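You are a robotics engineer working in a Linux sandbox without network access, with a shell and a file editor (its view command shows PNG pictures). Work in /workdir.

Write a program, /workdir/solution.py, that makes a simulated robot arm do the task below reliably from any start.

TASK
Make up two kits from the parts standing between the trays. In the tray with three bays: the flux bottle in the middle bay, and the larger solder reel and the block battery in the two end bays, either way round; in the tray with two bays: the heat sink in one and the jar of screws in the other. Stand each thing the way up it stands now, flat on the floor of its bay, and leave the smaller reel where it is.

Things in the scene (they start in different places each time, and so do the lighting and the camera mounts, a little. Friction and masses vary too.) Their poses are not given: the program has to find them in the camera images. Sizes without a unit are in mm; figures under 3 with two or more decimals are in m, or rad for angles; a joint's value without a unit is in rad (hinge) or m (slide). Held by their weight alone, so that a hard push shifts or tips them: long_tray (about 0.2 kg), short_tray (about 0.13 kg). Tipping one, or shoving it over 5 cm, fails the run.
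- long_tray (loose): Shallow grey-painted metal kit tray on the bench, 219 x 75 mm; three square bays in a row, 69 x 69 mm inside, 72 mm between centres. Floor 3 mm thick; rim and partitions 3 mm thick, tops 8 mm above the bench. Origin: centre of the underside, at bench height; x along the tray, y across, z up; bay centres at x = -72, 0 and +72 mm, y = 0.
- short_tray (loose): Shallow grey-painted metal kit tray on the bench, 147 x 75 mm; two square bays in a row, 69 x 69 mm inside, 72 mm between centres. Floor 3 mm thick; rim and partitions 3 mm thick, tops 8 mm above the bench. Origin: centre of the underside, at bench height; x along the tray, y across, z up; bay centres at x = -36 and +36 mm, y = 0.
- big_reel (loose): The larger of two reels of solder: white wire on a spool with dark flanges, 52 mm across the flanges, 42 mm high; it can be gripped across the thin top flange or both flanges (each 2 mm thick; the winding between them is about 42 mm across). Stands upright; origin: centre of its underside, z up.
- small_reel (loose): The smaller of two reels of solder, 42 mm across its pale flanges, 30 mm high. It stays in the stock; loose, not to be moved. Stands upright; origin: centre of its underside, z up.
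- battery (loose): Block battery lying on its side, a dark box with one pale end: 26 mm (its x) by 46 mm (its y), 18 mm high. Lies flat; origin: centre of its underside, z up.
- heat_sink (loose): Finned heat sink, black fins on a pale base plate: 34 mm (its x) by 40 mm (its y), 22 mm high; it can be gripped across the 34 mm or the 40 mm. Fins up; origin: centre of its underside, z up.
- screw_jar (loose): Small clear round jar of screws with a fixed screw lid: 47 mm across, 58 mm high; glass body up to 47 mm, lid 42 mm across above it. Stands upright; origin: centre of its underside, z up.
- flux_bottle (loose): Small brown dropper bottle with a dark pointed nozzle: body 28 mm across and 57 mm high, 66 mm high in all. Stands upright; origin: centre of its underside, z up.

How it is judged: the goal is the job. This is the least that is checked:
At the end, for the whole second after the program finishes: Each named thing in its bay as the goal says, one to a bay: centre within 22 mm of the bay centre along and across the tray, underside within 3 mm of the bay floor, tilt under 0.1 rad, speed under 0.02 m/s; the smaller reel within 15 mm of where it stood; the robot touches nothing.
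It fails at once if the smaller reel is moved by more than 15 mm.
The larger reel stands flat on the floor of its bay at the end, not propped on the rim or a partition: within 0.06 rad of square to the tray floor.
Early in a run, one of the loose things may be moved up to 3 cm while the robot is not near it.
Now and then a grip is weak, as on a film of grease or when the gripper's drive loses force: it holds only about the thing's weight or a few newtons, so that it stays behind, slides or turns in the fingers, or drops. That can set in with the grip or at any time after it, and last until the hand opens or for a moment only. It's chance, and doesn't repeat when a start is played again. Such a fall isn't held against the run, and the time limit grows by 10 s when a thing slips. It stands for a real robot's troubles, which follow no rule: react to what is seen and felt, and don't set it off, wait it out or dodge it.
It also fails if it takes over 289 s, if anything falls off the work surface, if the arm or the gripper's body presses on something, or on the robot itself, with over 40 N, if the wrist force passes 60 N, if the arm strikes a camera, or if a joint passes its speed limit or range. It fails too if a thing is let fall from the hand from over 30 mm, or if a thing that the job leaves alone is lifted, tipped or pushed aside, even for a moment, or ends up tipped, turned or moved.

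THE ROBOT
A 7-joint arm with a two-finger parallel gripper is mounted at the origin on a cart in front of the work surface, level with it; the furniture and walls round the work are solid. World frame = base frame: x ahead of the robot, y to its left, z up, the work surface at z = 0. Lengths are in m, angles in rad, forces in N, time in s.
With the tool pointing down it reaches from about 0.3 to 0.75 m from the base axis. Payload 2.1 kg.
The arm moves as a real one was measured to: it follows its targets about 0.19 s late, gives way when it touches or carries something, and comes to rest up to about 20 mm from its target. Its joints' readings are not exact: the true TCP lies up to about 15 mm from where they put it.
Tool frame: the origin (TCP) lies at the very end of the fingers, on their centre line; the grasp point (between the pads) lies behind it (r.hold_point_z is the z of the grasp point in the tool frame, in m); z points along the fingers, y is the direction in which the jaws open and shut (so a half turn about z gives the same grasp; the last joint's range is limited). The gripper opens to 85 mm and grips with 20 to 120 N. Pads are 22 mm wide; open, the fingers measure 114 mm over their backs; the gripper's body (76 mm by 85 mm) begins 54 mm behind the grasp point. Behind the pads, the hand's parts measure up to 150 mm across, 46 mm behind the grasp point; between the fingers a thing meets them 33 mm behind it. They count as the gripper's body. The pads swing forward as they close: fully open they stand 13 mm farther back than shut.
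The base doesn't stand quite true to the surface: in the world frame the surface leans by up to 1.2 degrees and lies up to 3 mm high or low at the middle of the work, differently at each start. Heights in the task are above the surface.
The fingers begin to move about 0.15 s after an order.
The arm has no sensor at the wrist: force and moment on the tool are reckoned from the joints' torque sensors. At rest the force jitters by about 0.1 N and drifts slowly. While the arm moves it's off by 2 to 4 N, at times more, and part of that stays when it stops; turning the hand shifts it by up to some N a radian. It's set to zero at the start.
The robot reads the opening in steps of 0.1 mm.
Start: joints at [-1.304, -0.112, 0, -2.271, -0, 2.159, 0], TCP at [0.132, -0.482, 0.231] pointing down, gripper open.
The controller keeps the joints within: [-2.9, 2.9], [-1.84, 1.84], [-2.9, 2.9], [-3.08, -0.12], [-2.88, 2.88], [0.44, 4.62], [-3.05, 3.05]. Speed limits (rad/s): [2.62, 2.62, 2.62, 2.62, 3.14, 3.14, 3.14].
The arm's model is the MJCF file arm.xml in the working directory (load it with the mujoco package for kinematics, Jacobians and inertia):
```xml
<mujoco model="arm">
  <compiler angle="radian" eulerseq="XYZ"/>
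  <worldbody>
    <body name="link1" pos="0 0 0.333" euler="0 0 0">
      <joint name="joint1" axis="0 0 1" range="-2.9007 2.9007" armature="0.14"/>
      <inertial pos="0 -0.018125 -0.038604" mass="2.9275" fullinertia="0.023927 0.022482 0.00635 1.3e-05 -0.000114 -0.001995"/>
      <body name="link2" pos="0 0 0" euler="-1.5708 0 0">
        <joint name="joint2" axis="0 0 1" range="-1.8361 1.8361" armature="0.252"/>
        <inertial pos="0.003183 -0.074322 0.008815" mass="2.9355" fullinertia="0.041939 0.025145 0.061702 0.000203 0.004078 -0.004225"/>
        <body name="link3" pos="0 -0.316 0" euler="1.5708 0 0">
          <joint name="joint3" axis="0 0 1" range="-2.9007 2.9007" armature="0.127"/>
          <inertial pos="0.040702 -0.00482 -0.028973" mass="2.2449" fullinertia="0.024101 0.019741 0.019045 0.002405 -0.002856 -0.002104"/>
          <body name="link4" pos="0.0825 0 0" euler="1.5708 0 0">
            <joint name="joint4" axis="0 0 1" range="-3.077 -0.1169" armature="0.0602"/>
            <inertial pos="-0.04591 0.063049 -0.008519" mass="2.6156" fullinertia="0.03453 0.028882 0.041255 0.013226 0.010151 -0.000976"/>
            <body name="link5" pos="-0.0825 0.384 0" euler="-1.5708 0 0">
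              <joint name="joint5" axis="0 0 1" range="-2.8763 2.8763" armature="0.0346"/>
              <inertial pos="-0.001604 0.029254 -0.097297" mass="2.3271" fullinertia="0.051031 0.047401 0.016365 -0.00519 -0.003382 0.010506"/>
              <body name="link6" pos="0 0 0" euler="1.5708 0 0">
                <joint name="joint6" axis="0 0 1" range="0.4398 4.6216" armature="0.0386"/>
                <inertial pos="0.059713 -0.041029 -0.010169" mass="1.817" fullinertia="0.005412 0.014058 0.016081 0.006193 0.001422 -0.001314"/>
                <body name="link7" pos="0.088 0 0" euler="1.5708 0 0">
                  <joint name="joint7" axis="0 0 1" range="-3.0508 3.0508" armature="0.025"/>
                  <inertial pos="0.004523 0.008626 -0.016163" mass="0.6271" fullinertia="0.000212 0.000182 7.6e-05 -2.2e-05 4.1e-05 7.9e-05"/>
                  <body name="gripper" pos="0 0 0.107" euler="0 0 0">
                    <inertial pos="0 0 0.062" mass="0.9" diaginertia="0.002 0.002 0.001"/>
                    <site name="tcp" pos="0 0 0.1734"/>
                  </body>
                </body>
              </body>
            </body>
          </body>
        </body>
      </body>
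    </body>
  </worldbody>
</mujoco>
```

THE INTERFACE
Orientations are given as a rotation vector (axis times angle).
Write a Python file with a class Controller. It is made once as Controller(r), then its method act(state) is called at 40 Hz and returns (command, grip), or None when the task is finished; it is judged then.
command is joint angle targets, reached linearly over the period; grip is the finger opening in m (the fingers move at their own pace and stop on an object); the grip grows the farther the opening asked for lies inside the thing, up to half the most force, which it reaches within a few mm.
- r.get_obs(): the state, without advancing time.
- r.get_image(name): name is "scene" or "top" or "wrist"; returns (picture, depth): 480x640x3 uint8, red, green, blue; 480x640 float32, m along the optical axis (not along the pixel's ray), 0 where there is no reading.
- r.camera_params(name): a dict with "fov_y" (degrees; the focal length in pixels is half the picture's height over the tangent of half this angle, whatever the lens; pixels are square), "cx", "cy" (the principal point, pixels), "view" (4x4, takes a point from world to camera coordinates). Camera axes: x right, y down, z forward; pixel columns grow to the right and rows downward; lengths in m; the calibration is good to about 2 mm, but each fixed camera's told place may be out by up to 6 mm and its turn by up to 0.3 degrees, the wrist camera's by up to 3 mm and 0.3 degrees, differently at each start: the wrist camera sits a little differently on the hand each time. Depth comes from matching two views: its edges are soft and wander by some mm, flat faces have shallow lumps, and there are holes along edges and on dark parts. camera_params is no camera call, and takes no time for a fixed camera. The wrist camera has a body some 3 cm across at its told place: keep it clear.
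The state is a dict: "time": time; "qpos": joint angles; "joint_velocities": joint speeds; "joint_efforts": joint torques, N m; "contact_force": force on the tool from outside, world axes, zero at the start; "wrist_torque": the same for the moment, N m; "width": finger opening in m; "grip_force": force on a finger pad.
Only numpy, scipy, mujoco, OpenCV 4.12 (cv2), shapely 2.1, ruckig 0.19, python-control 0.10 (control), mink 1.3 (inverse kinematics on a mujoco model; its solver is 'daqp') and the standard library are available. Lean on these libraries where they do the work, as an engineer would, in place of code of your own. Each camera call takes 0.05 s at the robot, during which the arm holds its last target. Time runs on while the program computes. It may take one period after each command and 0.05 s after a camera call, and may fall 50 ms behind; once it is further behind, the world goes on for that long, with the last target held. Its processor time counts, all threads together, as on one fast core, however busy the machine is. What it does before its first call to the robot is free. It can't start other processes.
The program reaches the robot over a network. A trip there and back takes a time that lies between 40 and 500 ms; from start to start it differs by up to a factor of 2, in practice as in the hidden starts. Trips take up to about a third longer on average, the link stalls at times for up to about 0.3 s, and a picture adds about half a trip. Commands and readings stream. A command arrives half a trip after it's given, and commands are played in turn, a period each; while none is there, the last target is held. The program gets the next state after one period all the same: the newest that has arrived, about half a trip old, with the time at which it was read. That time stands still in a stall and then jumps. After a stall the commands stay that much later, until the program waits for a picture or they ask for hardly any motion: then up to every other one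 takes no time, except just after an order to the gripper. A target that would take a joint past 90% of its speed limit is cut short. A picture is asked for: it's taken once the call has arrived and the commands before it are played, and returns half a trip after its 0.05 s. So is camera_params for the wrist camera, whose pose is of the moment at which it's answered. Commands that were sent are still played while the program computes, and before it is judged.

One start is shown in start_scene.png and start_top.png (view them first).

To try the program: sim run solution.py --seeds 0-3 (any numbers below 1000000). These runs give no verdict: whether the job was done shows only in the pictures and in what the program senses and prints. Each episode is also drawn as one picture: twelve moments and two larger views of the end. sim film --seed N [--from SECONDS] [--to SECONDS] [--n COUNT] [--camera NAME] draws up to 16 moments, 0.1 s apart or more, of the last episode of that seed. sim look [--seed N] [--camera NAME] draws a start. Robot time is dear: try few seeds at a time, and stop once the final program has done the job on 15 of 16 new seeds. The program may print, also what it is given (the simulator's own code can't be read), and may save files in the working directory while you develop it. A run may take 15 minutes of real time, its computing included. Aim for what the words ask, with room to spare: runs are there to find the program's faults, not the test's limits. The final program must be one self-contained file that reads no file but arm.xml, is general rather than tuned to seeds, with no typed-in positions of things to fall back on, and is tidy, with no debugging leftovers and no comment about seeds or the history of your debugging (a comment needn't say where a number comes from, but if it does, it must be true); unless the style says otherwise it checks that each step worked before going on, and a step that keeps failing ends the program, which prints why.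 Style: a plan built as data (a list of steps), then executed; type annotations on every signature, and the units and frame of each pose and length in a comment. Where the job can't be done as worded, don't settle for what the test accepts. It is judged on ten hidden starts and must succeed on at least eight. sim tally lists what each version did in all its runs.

```bash
cd /workdir; ls -la; sim --help; nproc; python -V
```

View /workdir/start_scene.png

View /workdir/start_top.png

```text
total 920
drwxr-xr-x  3 agent agent   4096 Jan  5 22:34 .
drwxr-xr-x 23 root  root    4096 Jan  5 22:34 ..
-rw-r--r--  1 agent agent   2518 Jan  1  1970 arm.xml
drwxr-xr-x  2 agent agent   4096 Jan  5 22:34 pics
-rw-r--r--  1 agent agent 473657 Jan  1  1970 start_scene.png
-rw-r--r--  1 agent agent 448157 Jan  1  1970 start_top.png
usage: sim [-h] {run,look,film,tally} ...

positional arguments:
  {run,look,film,tally}

options:
  -h, --help            show this help message and exit
4
Python 3.13.15
```

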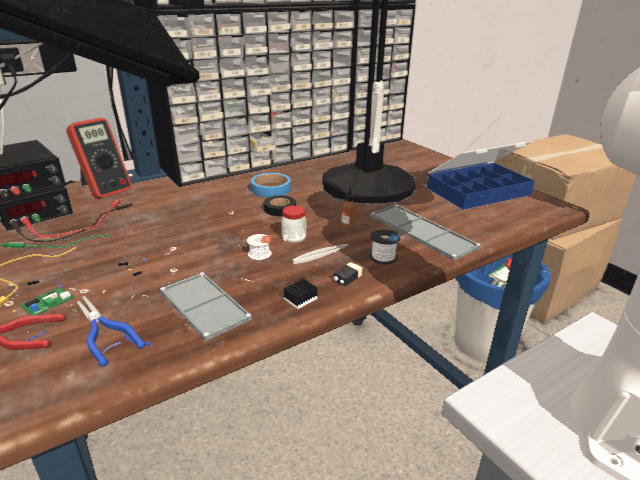

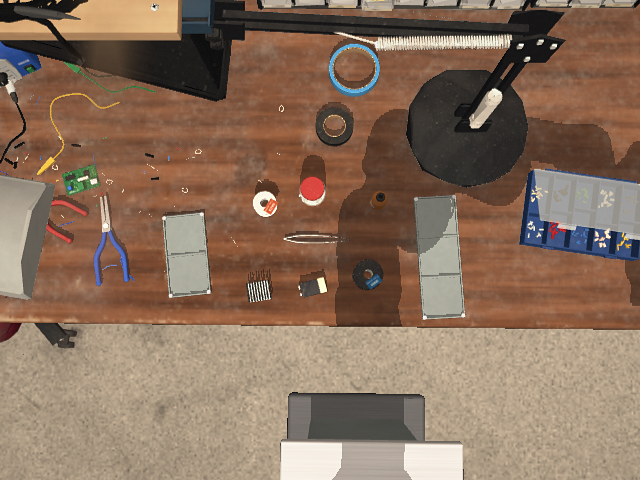

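```bash
cd /workdir; for c in run look film tally; do sim $c --help; done; ls pics; for s in 1 2 3 4 5 6; do sim look --seed $s --camera top; done; python -c "import matplotlib"
```

```text
usage: sim run [-h] [--seeds SEEDS] [--film] program

positional arguments:
  program

options:
  -h, --help     show this help message and exit
  --seeds SEEDS
  --film
usage: sim look [-h] [--seed SEED] [--camera CAMERA]

options:
  -h, --help       show this help message and exit
  --seed SEED
  --camera CAMERA
usage: sim film [-h] [--seed SEED] [--from START] [--to STOP] [--n N]
                [--camera CAMERA]

options:
  -h, --help       show this help message and exit
  --seed SEED
  --from START
  --to STOP
  --n N
  --camera CAMERA
usage: sim tally [-h] [program]

positional arguments:
  program

options:
  -h, --help  show this help message and exit
picture: /workdir/pics/look_1.png
picture: /workdir/pics/look_2.png
picture: /workdir/pics/look_3.png
picture: /workdir/pics/look_4.png
picture: /workdir/pics/look_5.png
picture: /workdir/pics/look_6.png
```

```bash
cd /workdir; for s in 7 8 9 10 11 12; do sim look --seed $s --camera top >/dev/null; done; python -c "
import cv2,numpy as np
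ims=[cv2.imread(f'pics/look_{i}.png') for i in range(1,13)]
print(ims[0].shape)
h,w=ims[0].shape[:2];s=w/640
ims=[cv2.resize(i[int(80*s):int(350*s),int(110*s):int(530*s)],(630,405)) for i in ims]
cv2.imwrite('m.png',np.vstack([np.hstack(ims[k:k+3]) for k in range(0,12,3)]))"
```

View /workdir/m.png

```text
(480, 640, 3)
```

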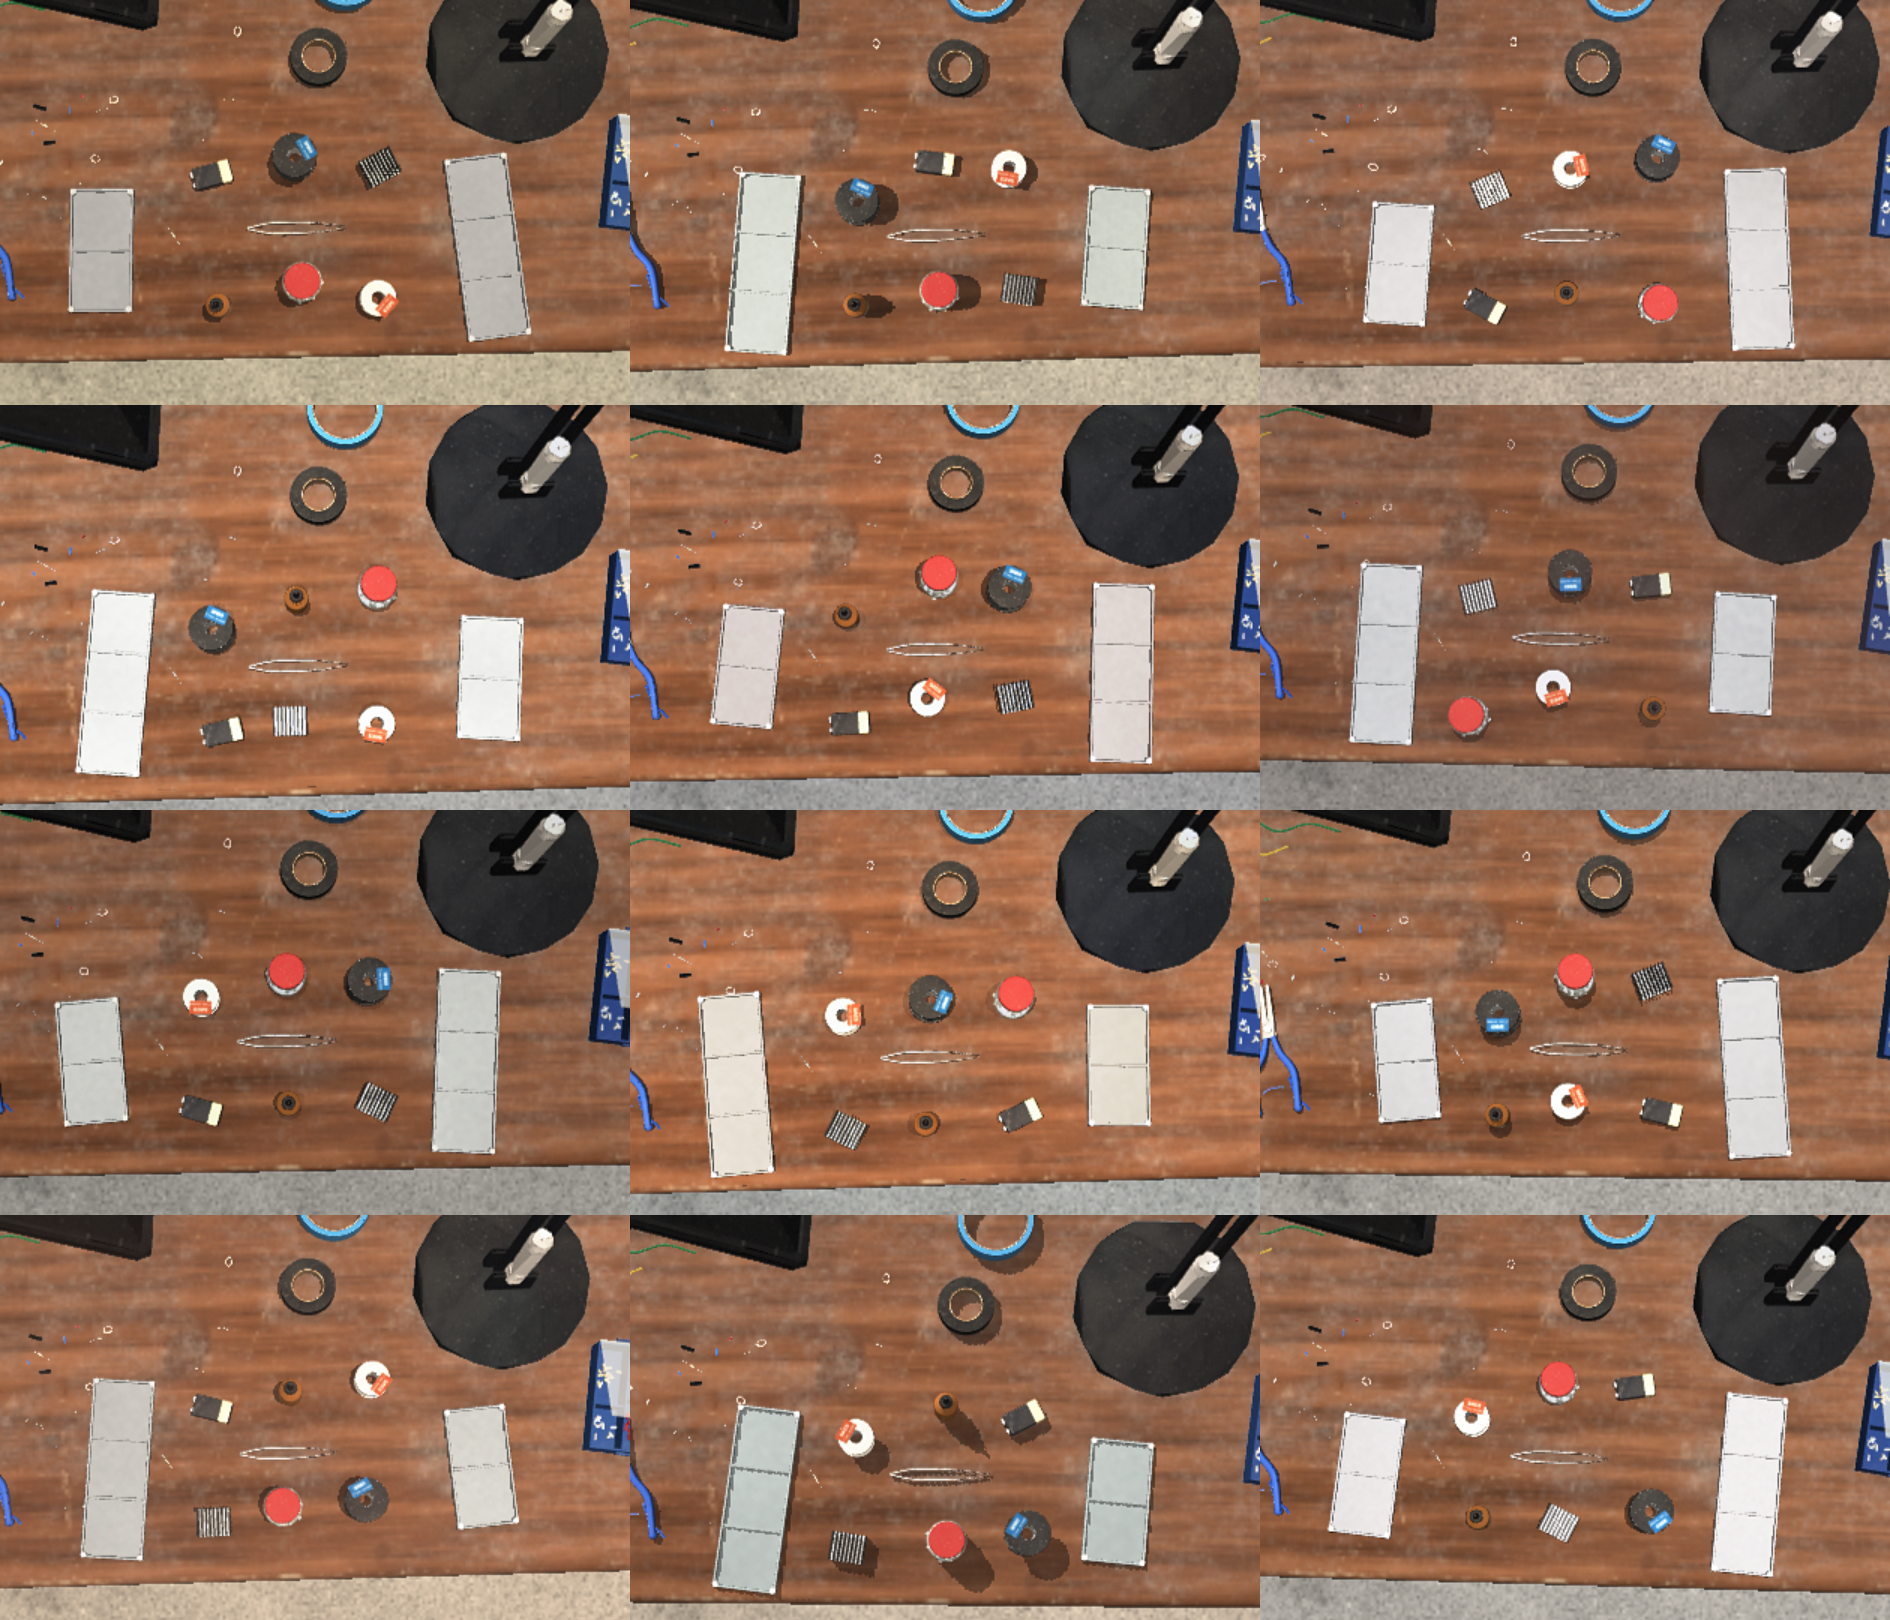

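```bash
cd /workdir; mkdir -p d; cat > p0.py <<'E'
import numpy as np, pickle, time
class Controller:
    def __init__(s,r):
        s.r=r
    def act(s,st):
        r=s.r; d={}
        print([a for a in dir(r) if a[0]!='_'], r.hold_point_z, st)
        for n in ['top','scene','wrist']:
            d[n]=(*r.get_image(n), r.camera_params(n)); print(n,r.get_obs()['time'],d[n][2], np.linalg.inv(d[n][2]['view']).round(4))
        d['st']=r.get_obs()
        pickle.dump(d,open(f'/workdir/d/p0_{int(d["top"][0].sum())}.pkl','wb'))
E
sim run p0.py --seeds 0-1; ls d
```

```text
seed 0: ran (3.7 s)
  peaks (forces smoothed over 0.04 s; joint_speed as a share of its limit): {'wrist_N': 0.05, 'joint_speed': 0.0}
  printed:
    ['MotionError', 'camera_params', 'get_image', 'get_obs', 'hold_point_z'] -0.0187 {'time': 0.0, 'qpos': array([-1.30400158e+00, -1.03040394e-01,  4.31904396e-06, -2.27011894e+00,
           -3.11753650e-07,  2.15932492e+00,  3.04721202e-06]), 'joint_velocities': array([-0.00060266, -0.00100048, -0.00044641, -0.0011121 ,  0.0001696 ,
            0.00098755,  0.00107938]), 'joint_efforts': array([-1.02425736e-01, -2.79914677e+01, -1.67274396e-01,  2.35775224e+01,
            6.62445970e-01,  2.61897392e+00, -2.00056028e-02]), 'contact_force': array([0., 0., 0.]), 'wrist_torque': array([-0.00345112, -0.00223231, -0.00519104]), 'grip_force': 0.0, 'width': 0.085442}
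    top 0.4333 {'fov_y': 35.51307314487644, 'cx': 313.4589370943269, 'cy': 243.3855073389458, 'view': array([[ 0.00266858, -0.99995268, -0.00935511,  0.11280676],
           [-0.99581583, -0.00180277, -0.09136508,  0.51173287],
           [ 0.09134389,  0.00955978, -0.99577352,  1.30630372],
           [ 0.        ,  0.        ,  0.        ,  1.        ]])} [[ 0.0027 -0.9958  0.0913  0.39  ]
     [-1.     -0.0018  0.0096  0.1012]
     [-0.0094 -0.0914 -0.9958  1.3486]
     [ 0.      0.      0.      1.    ]]
    scene 1.1333 {'fov_y': 53.08333782759129, 'cx': 319.8582693409345, 'cy': 241.60885845938327, 'view': array([[-0.61208724, -0.79009164, -0.03323267,  0.35791023],
           [-0.36289406,  0.31797738, -0.87589856,  0.17896437],
           [ 0.70260736, -0.52406639, -0.48134947,  0.55469352],
           [ 0.        ,  0.        ,  0.        ,  1.        ]])} [[-0.6121 -0.3629  0.7026 -0.1057]
     [-0.7901  0.318  -0.5241  0.5166]
     [-0.0332 -0.8759 -0.4813  0.4357]
     [ 0.      0.      0.      1.    ]]
    wrist 2.2 {'fov_y': 67.71162631567032, 'cx': 318.04731147331273, 'cy': 241.52959110245428, 'view': array([[ 9.64726298e-01,  2.63254944e-01,  6.59877796e-05,
             4.61090268e-03],
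           [ 2.49578080e-01, -9.14685632e-01,  3.17900893e-01,
            -5.12206944e-01],
           [ 8.37493397e-02, -3.06670882e-01, -9.48123947e-01,
             2.17824080e-01],
           [ 0.00000000e+00,  0.00000000e+00,  0.00000000e+00,
             1.00000000e+00]])} [[ 9.647e-01  2.496e-01  8.370e-02  1.051e-01]
     [ 2.633e-01 -9.147e-01 -3.067e-01 -4.029e-01]
     [ 1.000e-04  3.179e-01 -9.481e-01  3.694e-01]
     [ 0.000e+00  0.000e+00  0.000e+00  1.000e+00]]
seed 1: ran (3.72 s)
  peaks (forces smoothed over 0.04 s; joint_speed as a share of its limit): {'wrist_N': 0.05, 'joint_speed': 0.0}
  printed:
    ['MotionError', 'camera_params', 'get_image', 'get_obs', 'hold_point_z'] -0.0187 {'time': 0.0, 'qpos': array([-1.30399980e+00, -1.03060306e-01,  3.32351316e-07, -2.27012306e+00,
            3.58933930e-07,  2.15932755e+00, -7.89140968e-07]), 'joint_velocities': array([-0.00066981,  0.00017294,  0.00083882,  0.00085113,  0.00041663,
            0.00091649,  0.00026074]), 'joint_efforts': array([ 4.20169253e-01, -2.81418201e+01,  4.12843470e-01,  2.35503221e+01,
            6.97361843e-01,  2.61547536e+00, -2.07423516e-02]), 'contact_force': array([0., 0., 0.]), 'wrist_torque': array([ 0.00512257, -0.0117202 ,  0.00346754]), 'grip_force': 0.0, 'width': 0.085442}
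    top 0.4417 {'fov_y': 35.51307314487644, 'cx': 313.4589370943269, 'cy': 243.3855073389458, 'view': array([[-0.01917632, -0.99979338,  0.00674341,  0.10584098],
           [-0.9985343 ,  0.01880988, -0.05074874,  0.47702966],
           [ 0.05061141, -0.0077067 , -0.99868869,  1.3210193 ],
           [ 0.        ,  0.        ,  0.        ,  1.        ]])} [[-0.0192 -0.9985  0.0506  0.4115]
     [-0.9998  0.0188 -0.0077  0.107 ]
     [ 0.0067 -0.0507 -0.9987  1.3428]
     [ 0.      0.      0.      1.    ]]
    scene 1.1 {'fov_y': 53.08333782759129, 'cx': 319.8582693409345, 'cy': 241.60885845938327, 'view': array([[-0.57569331, -0.81764746,  0.00546288,  0.39184855],
           [-0.4014791 ,  0.27684254, -0.87302505,  0.20129944],
           [ 0.71231436, -0.50478791, -0.48764477,  0.54594942],
           [ 0.        ,  0.        ,  0.        ,  1.        ]])} [[-0.5757 -0.4015  0.7123 -0.0825]
     [-0.8176  0.2768 -0.5048  0.5403]
     [ 0.0055 -0.873  -0.4876  0.4398]
     [ 0.      0.      0.      1.    ]]
    wrist 2.2167 {'fov_y': 67.71162631567032, 'cx': 318.04731147331273, 'cy': 241.52959110245428, 'view': array([[ 9.64726620e-01,  2.63253762e-01,  6.63128300e-05,
             4.61437909e-03],
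           [ 2.49575449e-01, -9.14680798e-01,  3.17916865e-01,
            -5.12211518e-01],
           [ 8.37534660e-02, -3.06686313e-01, -9.48118591e-01,
             2.17825053e-01],
           [ 0.00000000e+00,  0.00000000e+00,  0.00000000e+00,
             1.00000000e+00]])} [[ 9.647e-01  2.496e-01  8.380e-02  1.051e-01]
     [ 2.633e-01 -9.147e-01 -3.067e-01 -4.029e-01]
     [ 1.000e-04  3.179e-01 -9.481e-01  3.694e-01]
     [ 0.000e+00  0.000e+00  0.000e+00  1.000e+00]]
2 run
p0_113252434.pkl
p0_118015156.pkl
```

```bash
cd /workdir; cat > u.py <<'E'
import numpy as np,pickle,cv2,glob,mujoco
np.set_printoptions(precision=4,suppress=True,linewidth=150)
def cloud(dep,p):
    f=240/np.tan(np.radians(p['fov_y'])/2);v,u=np.mgrid[:480,:640]
    P=np.stack([(u-p['cx'])/f*dep,(v-p['cy'])/f*dep,dep],-1);T=np.linalg.inv(p['view'])
    return P@T[:3,:3].T+T[:3,3]
m=mujoco.MjModel.from_xml_path('/workdir/arm.xml');dd=mujoco.MjData(m)
def fk(q):
    dd.qpos[:]=q;mujoco.mj_kinematics(m,dd);T=np.eye(4);T[:3,:3]=dd.site_xmat[0].reshape(3,3);T[:3,3]=dd.site_xpos[0];return T
E
cat > a.py <<'E'
from u import *
import matplotlib.pyplot as plt
fig,ax=plt.subplots(3,2,figsize=(18,20))
for k,f in enumerate(sorted(glob.glob('d/p0*'))):
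    d=pickle.load(open(f,'rb'))
    print(np.linalg.inv(fk(d['st']['qpos']))@np.linalg.inv(d['wrist'][2]['view']), fk(d['st']['qpos']))
    im,dep,p=d['top'];P=cloud(dep,p);z=np.where(dep>0,P[...,2],np.nan)
    ax[0,k].imshow(z[120:340,140:490],vmin=-.01,vmax=.07,cmap='turbo')
    if k==0:
        ok=(dep>0)&(z>-.03);Q=P[ok]
        im2,dep2,p2=d['scene'];P2=cloud(dep2,p2);ok=(dep2>0)&(P2[...,2]>.03);Q=np.vstack([Q,P2[ok]]);Q=Q[np.argsort(Q[:,2])]
        s=ax[1,0].scatter(-Q[:,1],Q[:,0],c=Q[:,2],s=1,cmap='turbo',vmax=.6);plt.colorbar(s);ax[1,0].set_xlim(-.7,.7);ax[1,0].set_ylim(0,1.1);ax[1,0].grid()
        ax[1,1].imshow(np.where(dep2>0,P2[...,2],np.nan),vmin=-.01,vmax=.07,cmap='turbo')
        ax[2,0].imshow(d['wrist'][0]);ax[2,1].imshow(d['wrist'][1],vmax=.3)
plt.tight_layout();plt.savefig('m.png',dpi=90)
E
python a.py
```

View /workdir/m.png

```text
[[ 0.0004  0.9456  0.3252 -0.0842]
 [-1.      0.0004  0.0001  0.0048]
 [-0.0001 -0.3252  0.9456 -0.1414]
 [ 0.      0.      0.      1.    ]] [[ 0.2636 -0.9646 -0.002   0.1317]
 [-0.9646 -0.2636  0.0075 -0.4818]
 [-0.0077 -0.     -1.      0.2274]
 [ 0.      0.      0.      1.    ]]
[[ 0.0004  0.9456  0.3252 -0.0842]
 [-1.      0.0004  0.0001  0.0048]
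 [-0.0001 -0.3252  0.9456 -0.1414]
 [ 0.      0.      0.      1.    ]] [[ 0.2636 -0.9646 -0.002   0.1317]
 [-0.9646 -0.2636  0.0075 -0.4818]
 [-0.0077 -0.     -1.      0.2274]
 [ 0.      0.      0.      1.    ]]
```

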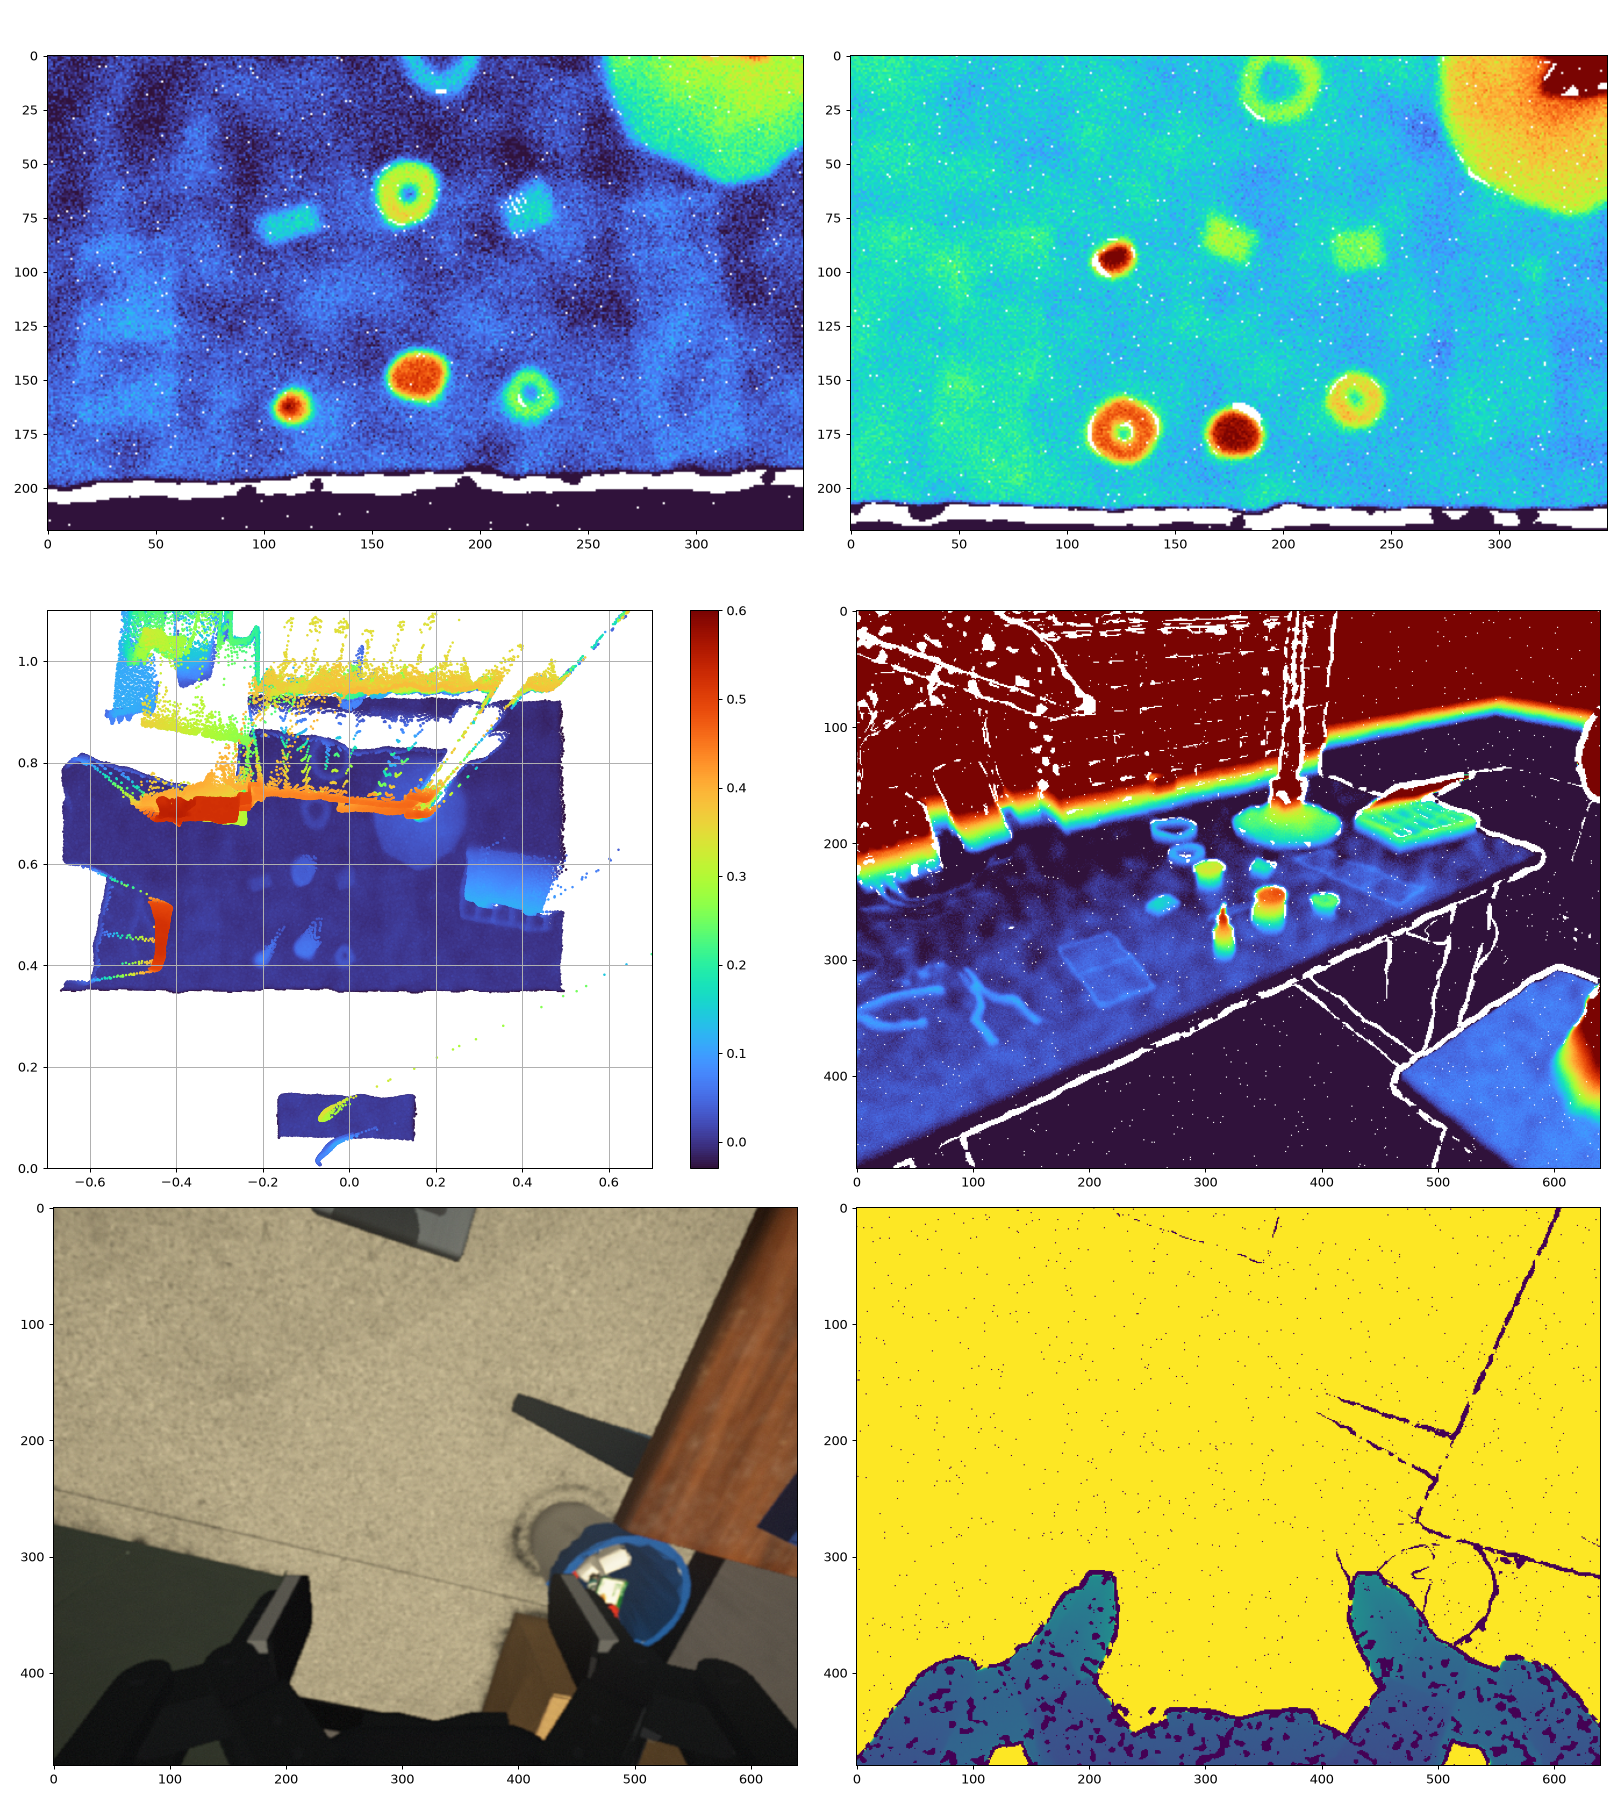

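```bash
cd /workdir; cat > p1.py <<'E'
import numpy as np, pickle, mujoco, mink
from scipy.spatial.transform import Rotation as R
class Controller:
    def __init__(s,r):
        s.r=r; s.m=mujoco.MjModel.from_xml_path('arm.xml'); s.c=mink.Configuration(s.m)
        s.t=mink.FrameTask('tcp','site',1.,.3); s.p=mink.PostureTask(s.m,[0,0,.05,0,0,0,0]); s.p.set_target(np.zeros(7))
        s.g=s.run(); s.log=[]; s.ims=[]; s.w=.085
    def ik(s,p):
        Rm=R.from_euler('z',p[3]).as_matrix()@np.diag([1.,-1,-1])
        s.t.set_target(mink.SE3.from_rotation_and_translation(mink.SO3.from_matrix(Rm),p[:3]))
        for _ in range(2): s.c.integrate_inplace(mink.solve_ik(s.c,[s.t,s.p],1.,'daqp',1e-6),1.)
        return s.c.q.copy()
    def mv(s,p,T,hold=1.5):
        p=np.array(p,float);n=int(T*40)
        for i in range(1,n+1):
            u=i/n;u=u**3*(10-15*u+6*u*u); yield s.ik(s.x+(p-s.x)*u)
        s.x=p
        for i in range(int(hold*40)): yield s.c.q.copy()
    def snap(s,n='wrist'):
        s.ims.append((n,*s.r.get_image(n),s.r.camera_params(n),s.r.get_obs()))
    def run(s):
        s.c.update(np.array([-1.304, -0.112, 0, -2.271, -0, 2.159, 0])); s.x=np.array([.132,-.482,.231,-1.304])
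        s.snap('top');s.snap()
        yield from s.mv([.48,-.12,.16,0],3); s.snap()
        yield from s.mv([.48,-.12,.06,0],1.5); s.snap()
        yield from s.mv([.48,-.12,.12,0],1.5)
        for p in [(.43,.01),(.43,.1),(.43,.2),(.57,.2),(.57,.1),(.57,0)]:
            yield from s.mv([*p,.11,0],1.5); s.snap()
        s.snap('top');s.snap('scene')
        yield from s.mv([.5,.1,.12,0],1.5); s.snap()
        yield from s.mv([.5,.1,.12,1.5],2); s.snap()
        yield from s.mv([.5,.1,.12,-1.5],3); s.snap()
        yield from s.mv([.47,.32,.14,0],2.5); s.snap()
        for d in [(.02,0,0,0),(-.02,0,0,0),(0,.02,0,0),(0,-.02,0,0),(0,0,-.02,0),(0,0,.02,0)]:
            yield from s.mv(s.x+d,2,.8)
        s.w=.03
        yield from s.mv(s.x,.1); s.snap()
    def act(s,st):
        q=next(s.g,None)
        if q is None:
            pickle.dump((s.log,s.ims),open(f'/workdir/d/p1_{int(s.ims[0][1].sum())}.pkl','wb'));return None
        s.log.append((q,st)); return q,s.w
E
sim run p1.py --seeds 0-1; ls d
cat > a.py <<'E'
from u import *
import matplotlib.pyplot as plt
fig,ax=plt.subplots(6,1,figsize=(20,20))
for k,f in enumerate(sorted(glob.glob('d/p1*'))):
    log,ims=pickle.load(open(f,'rb'))
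    qc=np.array([l[0] for l in log]);q=np.array([l[1]['qpos'] for l in log]);t=np.arange(len(q))/40
    pc=np.array([fk(x)[:3,3] for x in qc]);p=np.array([fk(x)[:3,3] for x in q])
    D=18
    ax[3*k].plot(t[D:],(p[D:]-pc[:-D])*1e3);ax[3*k].set_ylim(-25,25);ax[3*k+1].plot(t[D:],q[D:]-qc[:-D]);ax[3*k+1].set_ylim(-.05,.05);ax[3*k+1].legend(list('1234567'))
    ax[3*k+2].plot(t,[l[1]['contact_force'] for l in log])
    if k==0:
        I=[i[1][...,::-1] for i in ims if i[0]=='wrist'][1:]+[i[1][...,::-1] for i in ims if i[0]!='wrist']
        cv2.imwrite('m2.png',cv2.resize(np.vstack([np.hstack(I[j:j+4]) for j in range(0,16,4)]),None,fx=.78,fy=.78,interpolation=cv2.INTER_AREA))
for a in ax:a.grid()
plt.tight_layout();plt.savefig('m.png',dpi=90)
E
python a.py
```

View /workdir/m.png

View /workdir/m2.png

```text
seed 0: ran (80.43 s, 0.07 s of it while the program computed)
  peaks (forces smoothed over 0.04 s; joint_speed as a share of its limit): {'wrist_N': 0.94, 'joint_speed': 0.59}
seed 1: ran (81.01 s, 0.07 s of it while the program computed)
  peaks (forces smoothed over 0.04 s; joint_speed as a share of its limit): {'wrist_N': 0.79, 'joint_speed': 0.59}
seed 0 drawn, picture: /workdir/pics/film_4_0.png
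seed 1 drawn, picture: /workdir/pics/film_4_1.png
2 run
p0_113252434.pkl
p0_118015156.pkl
p1_113252434.pkl
p1_118015156.pkl
```

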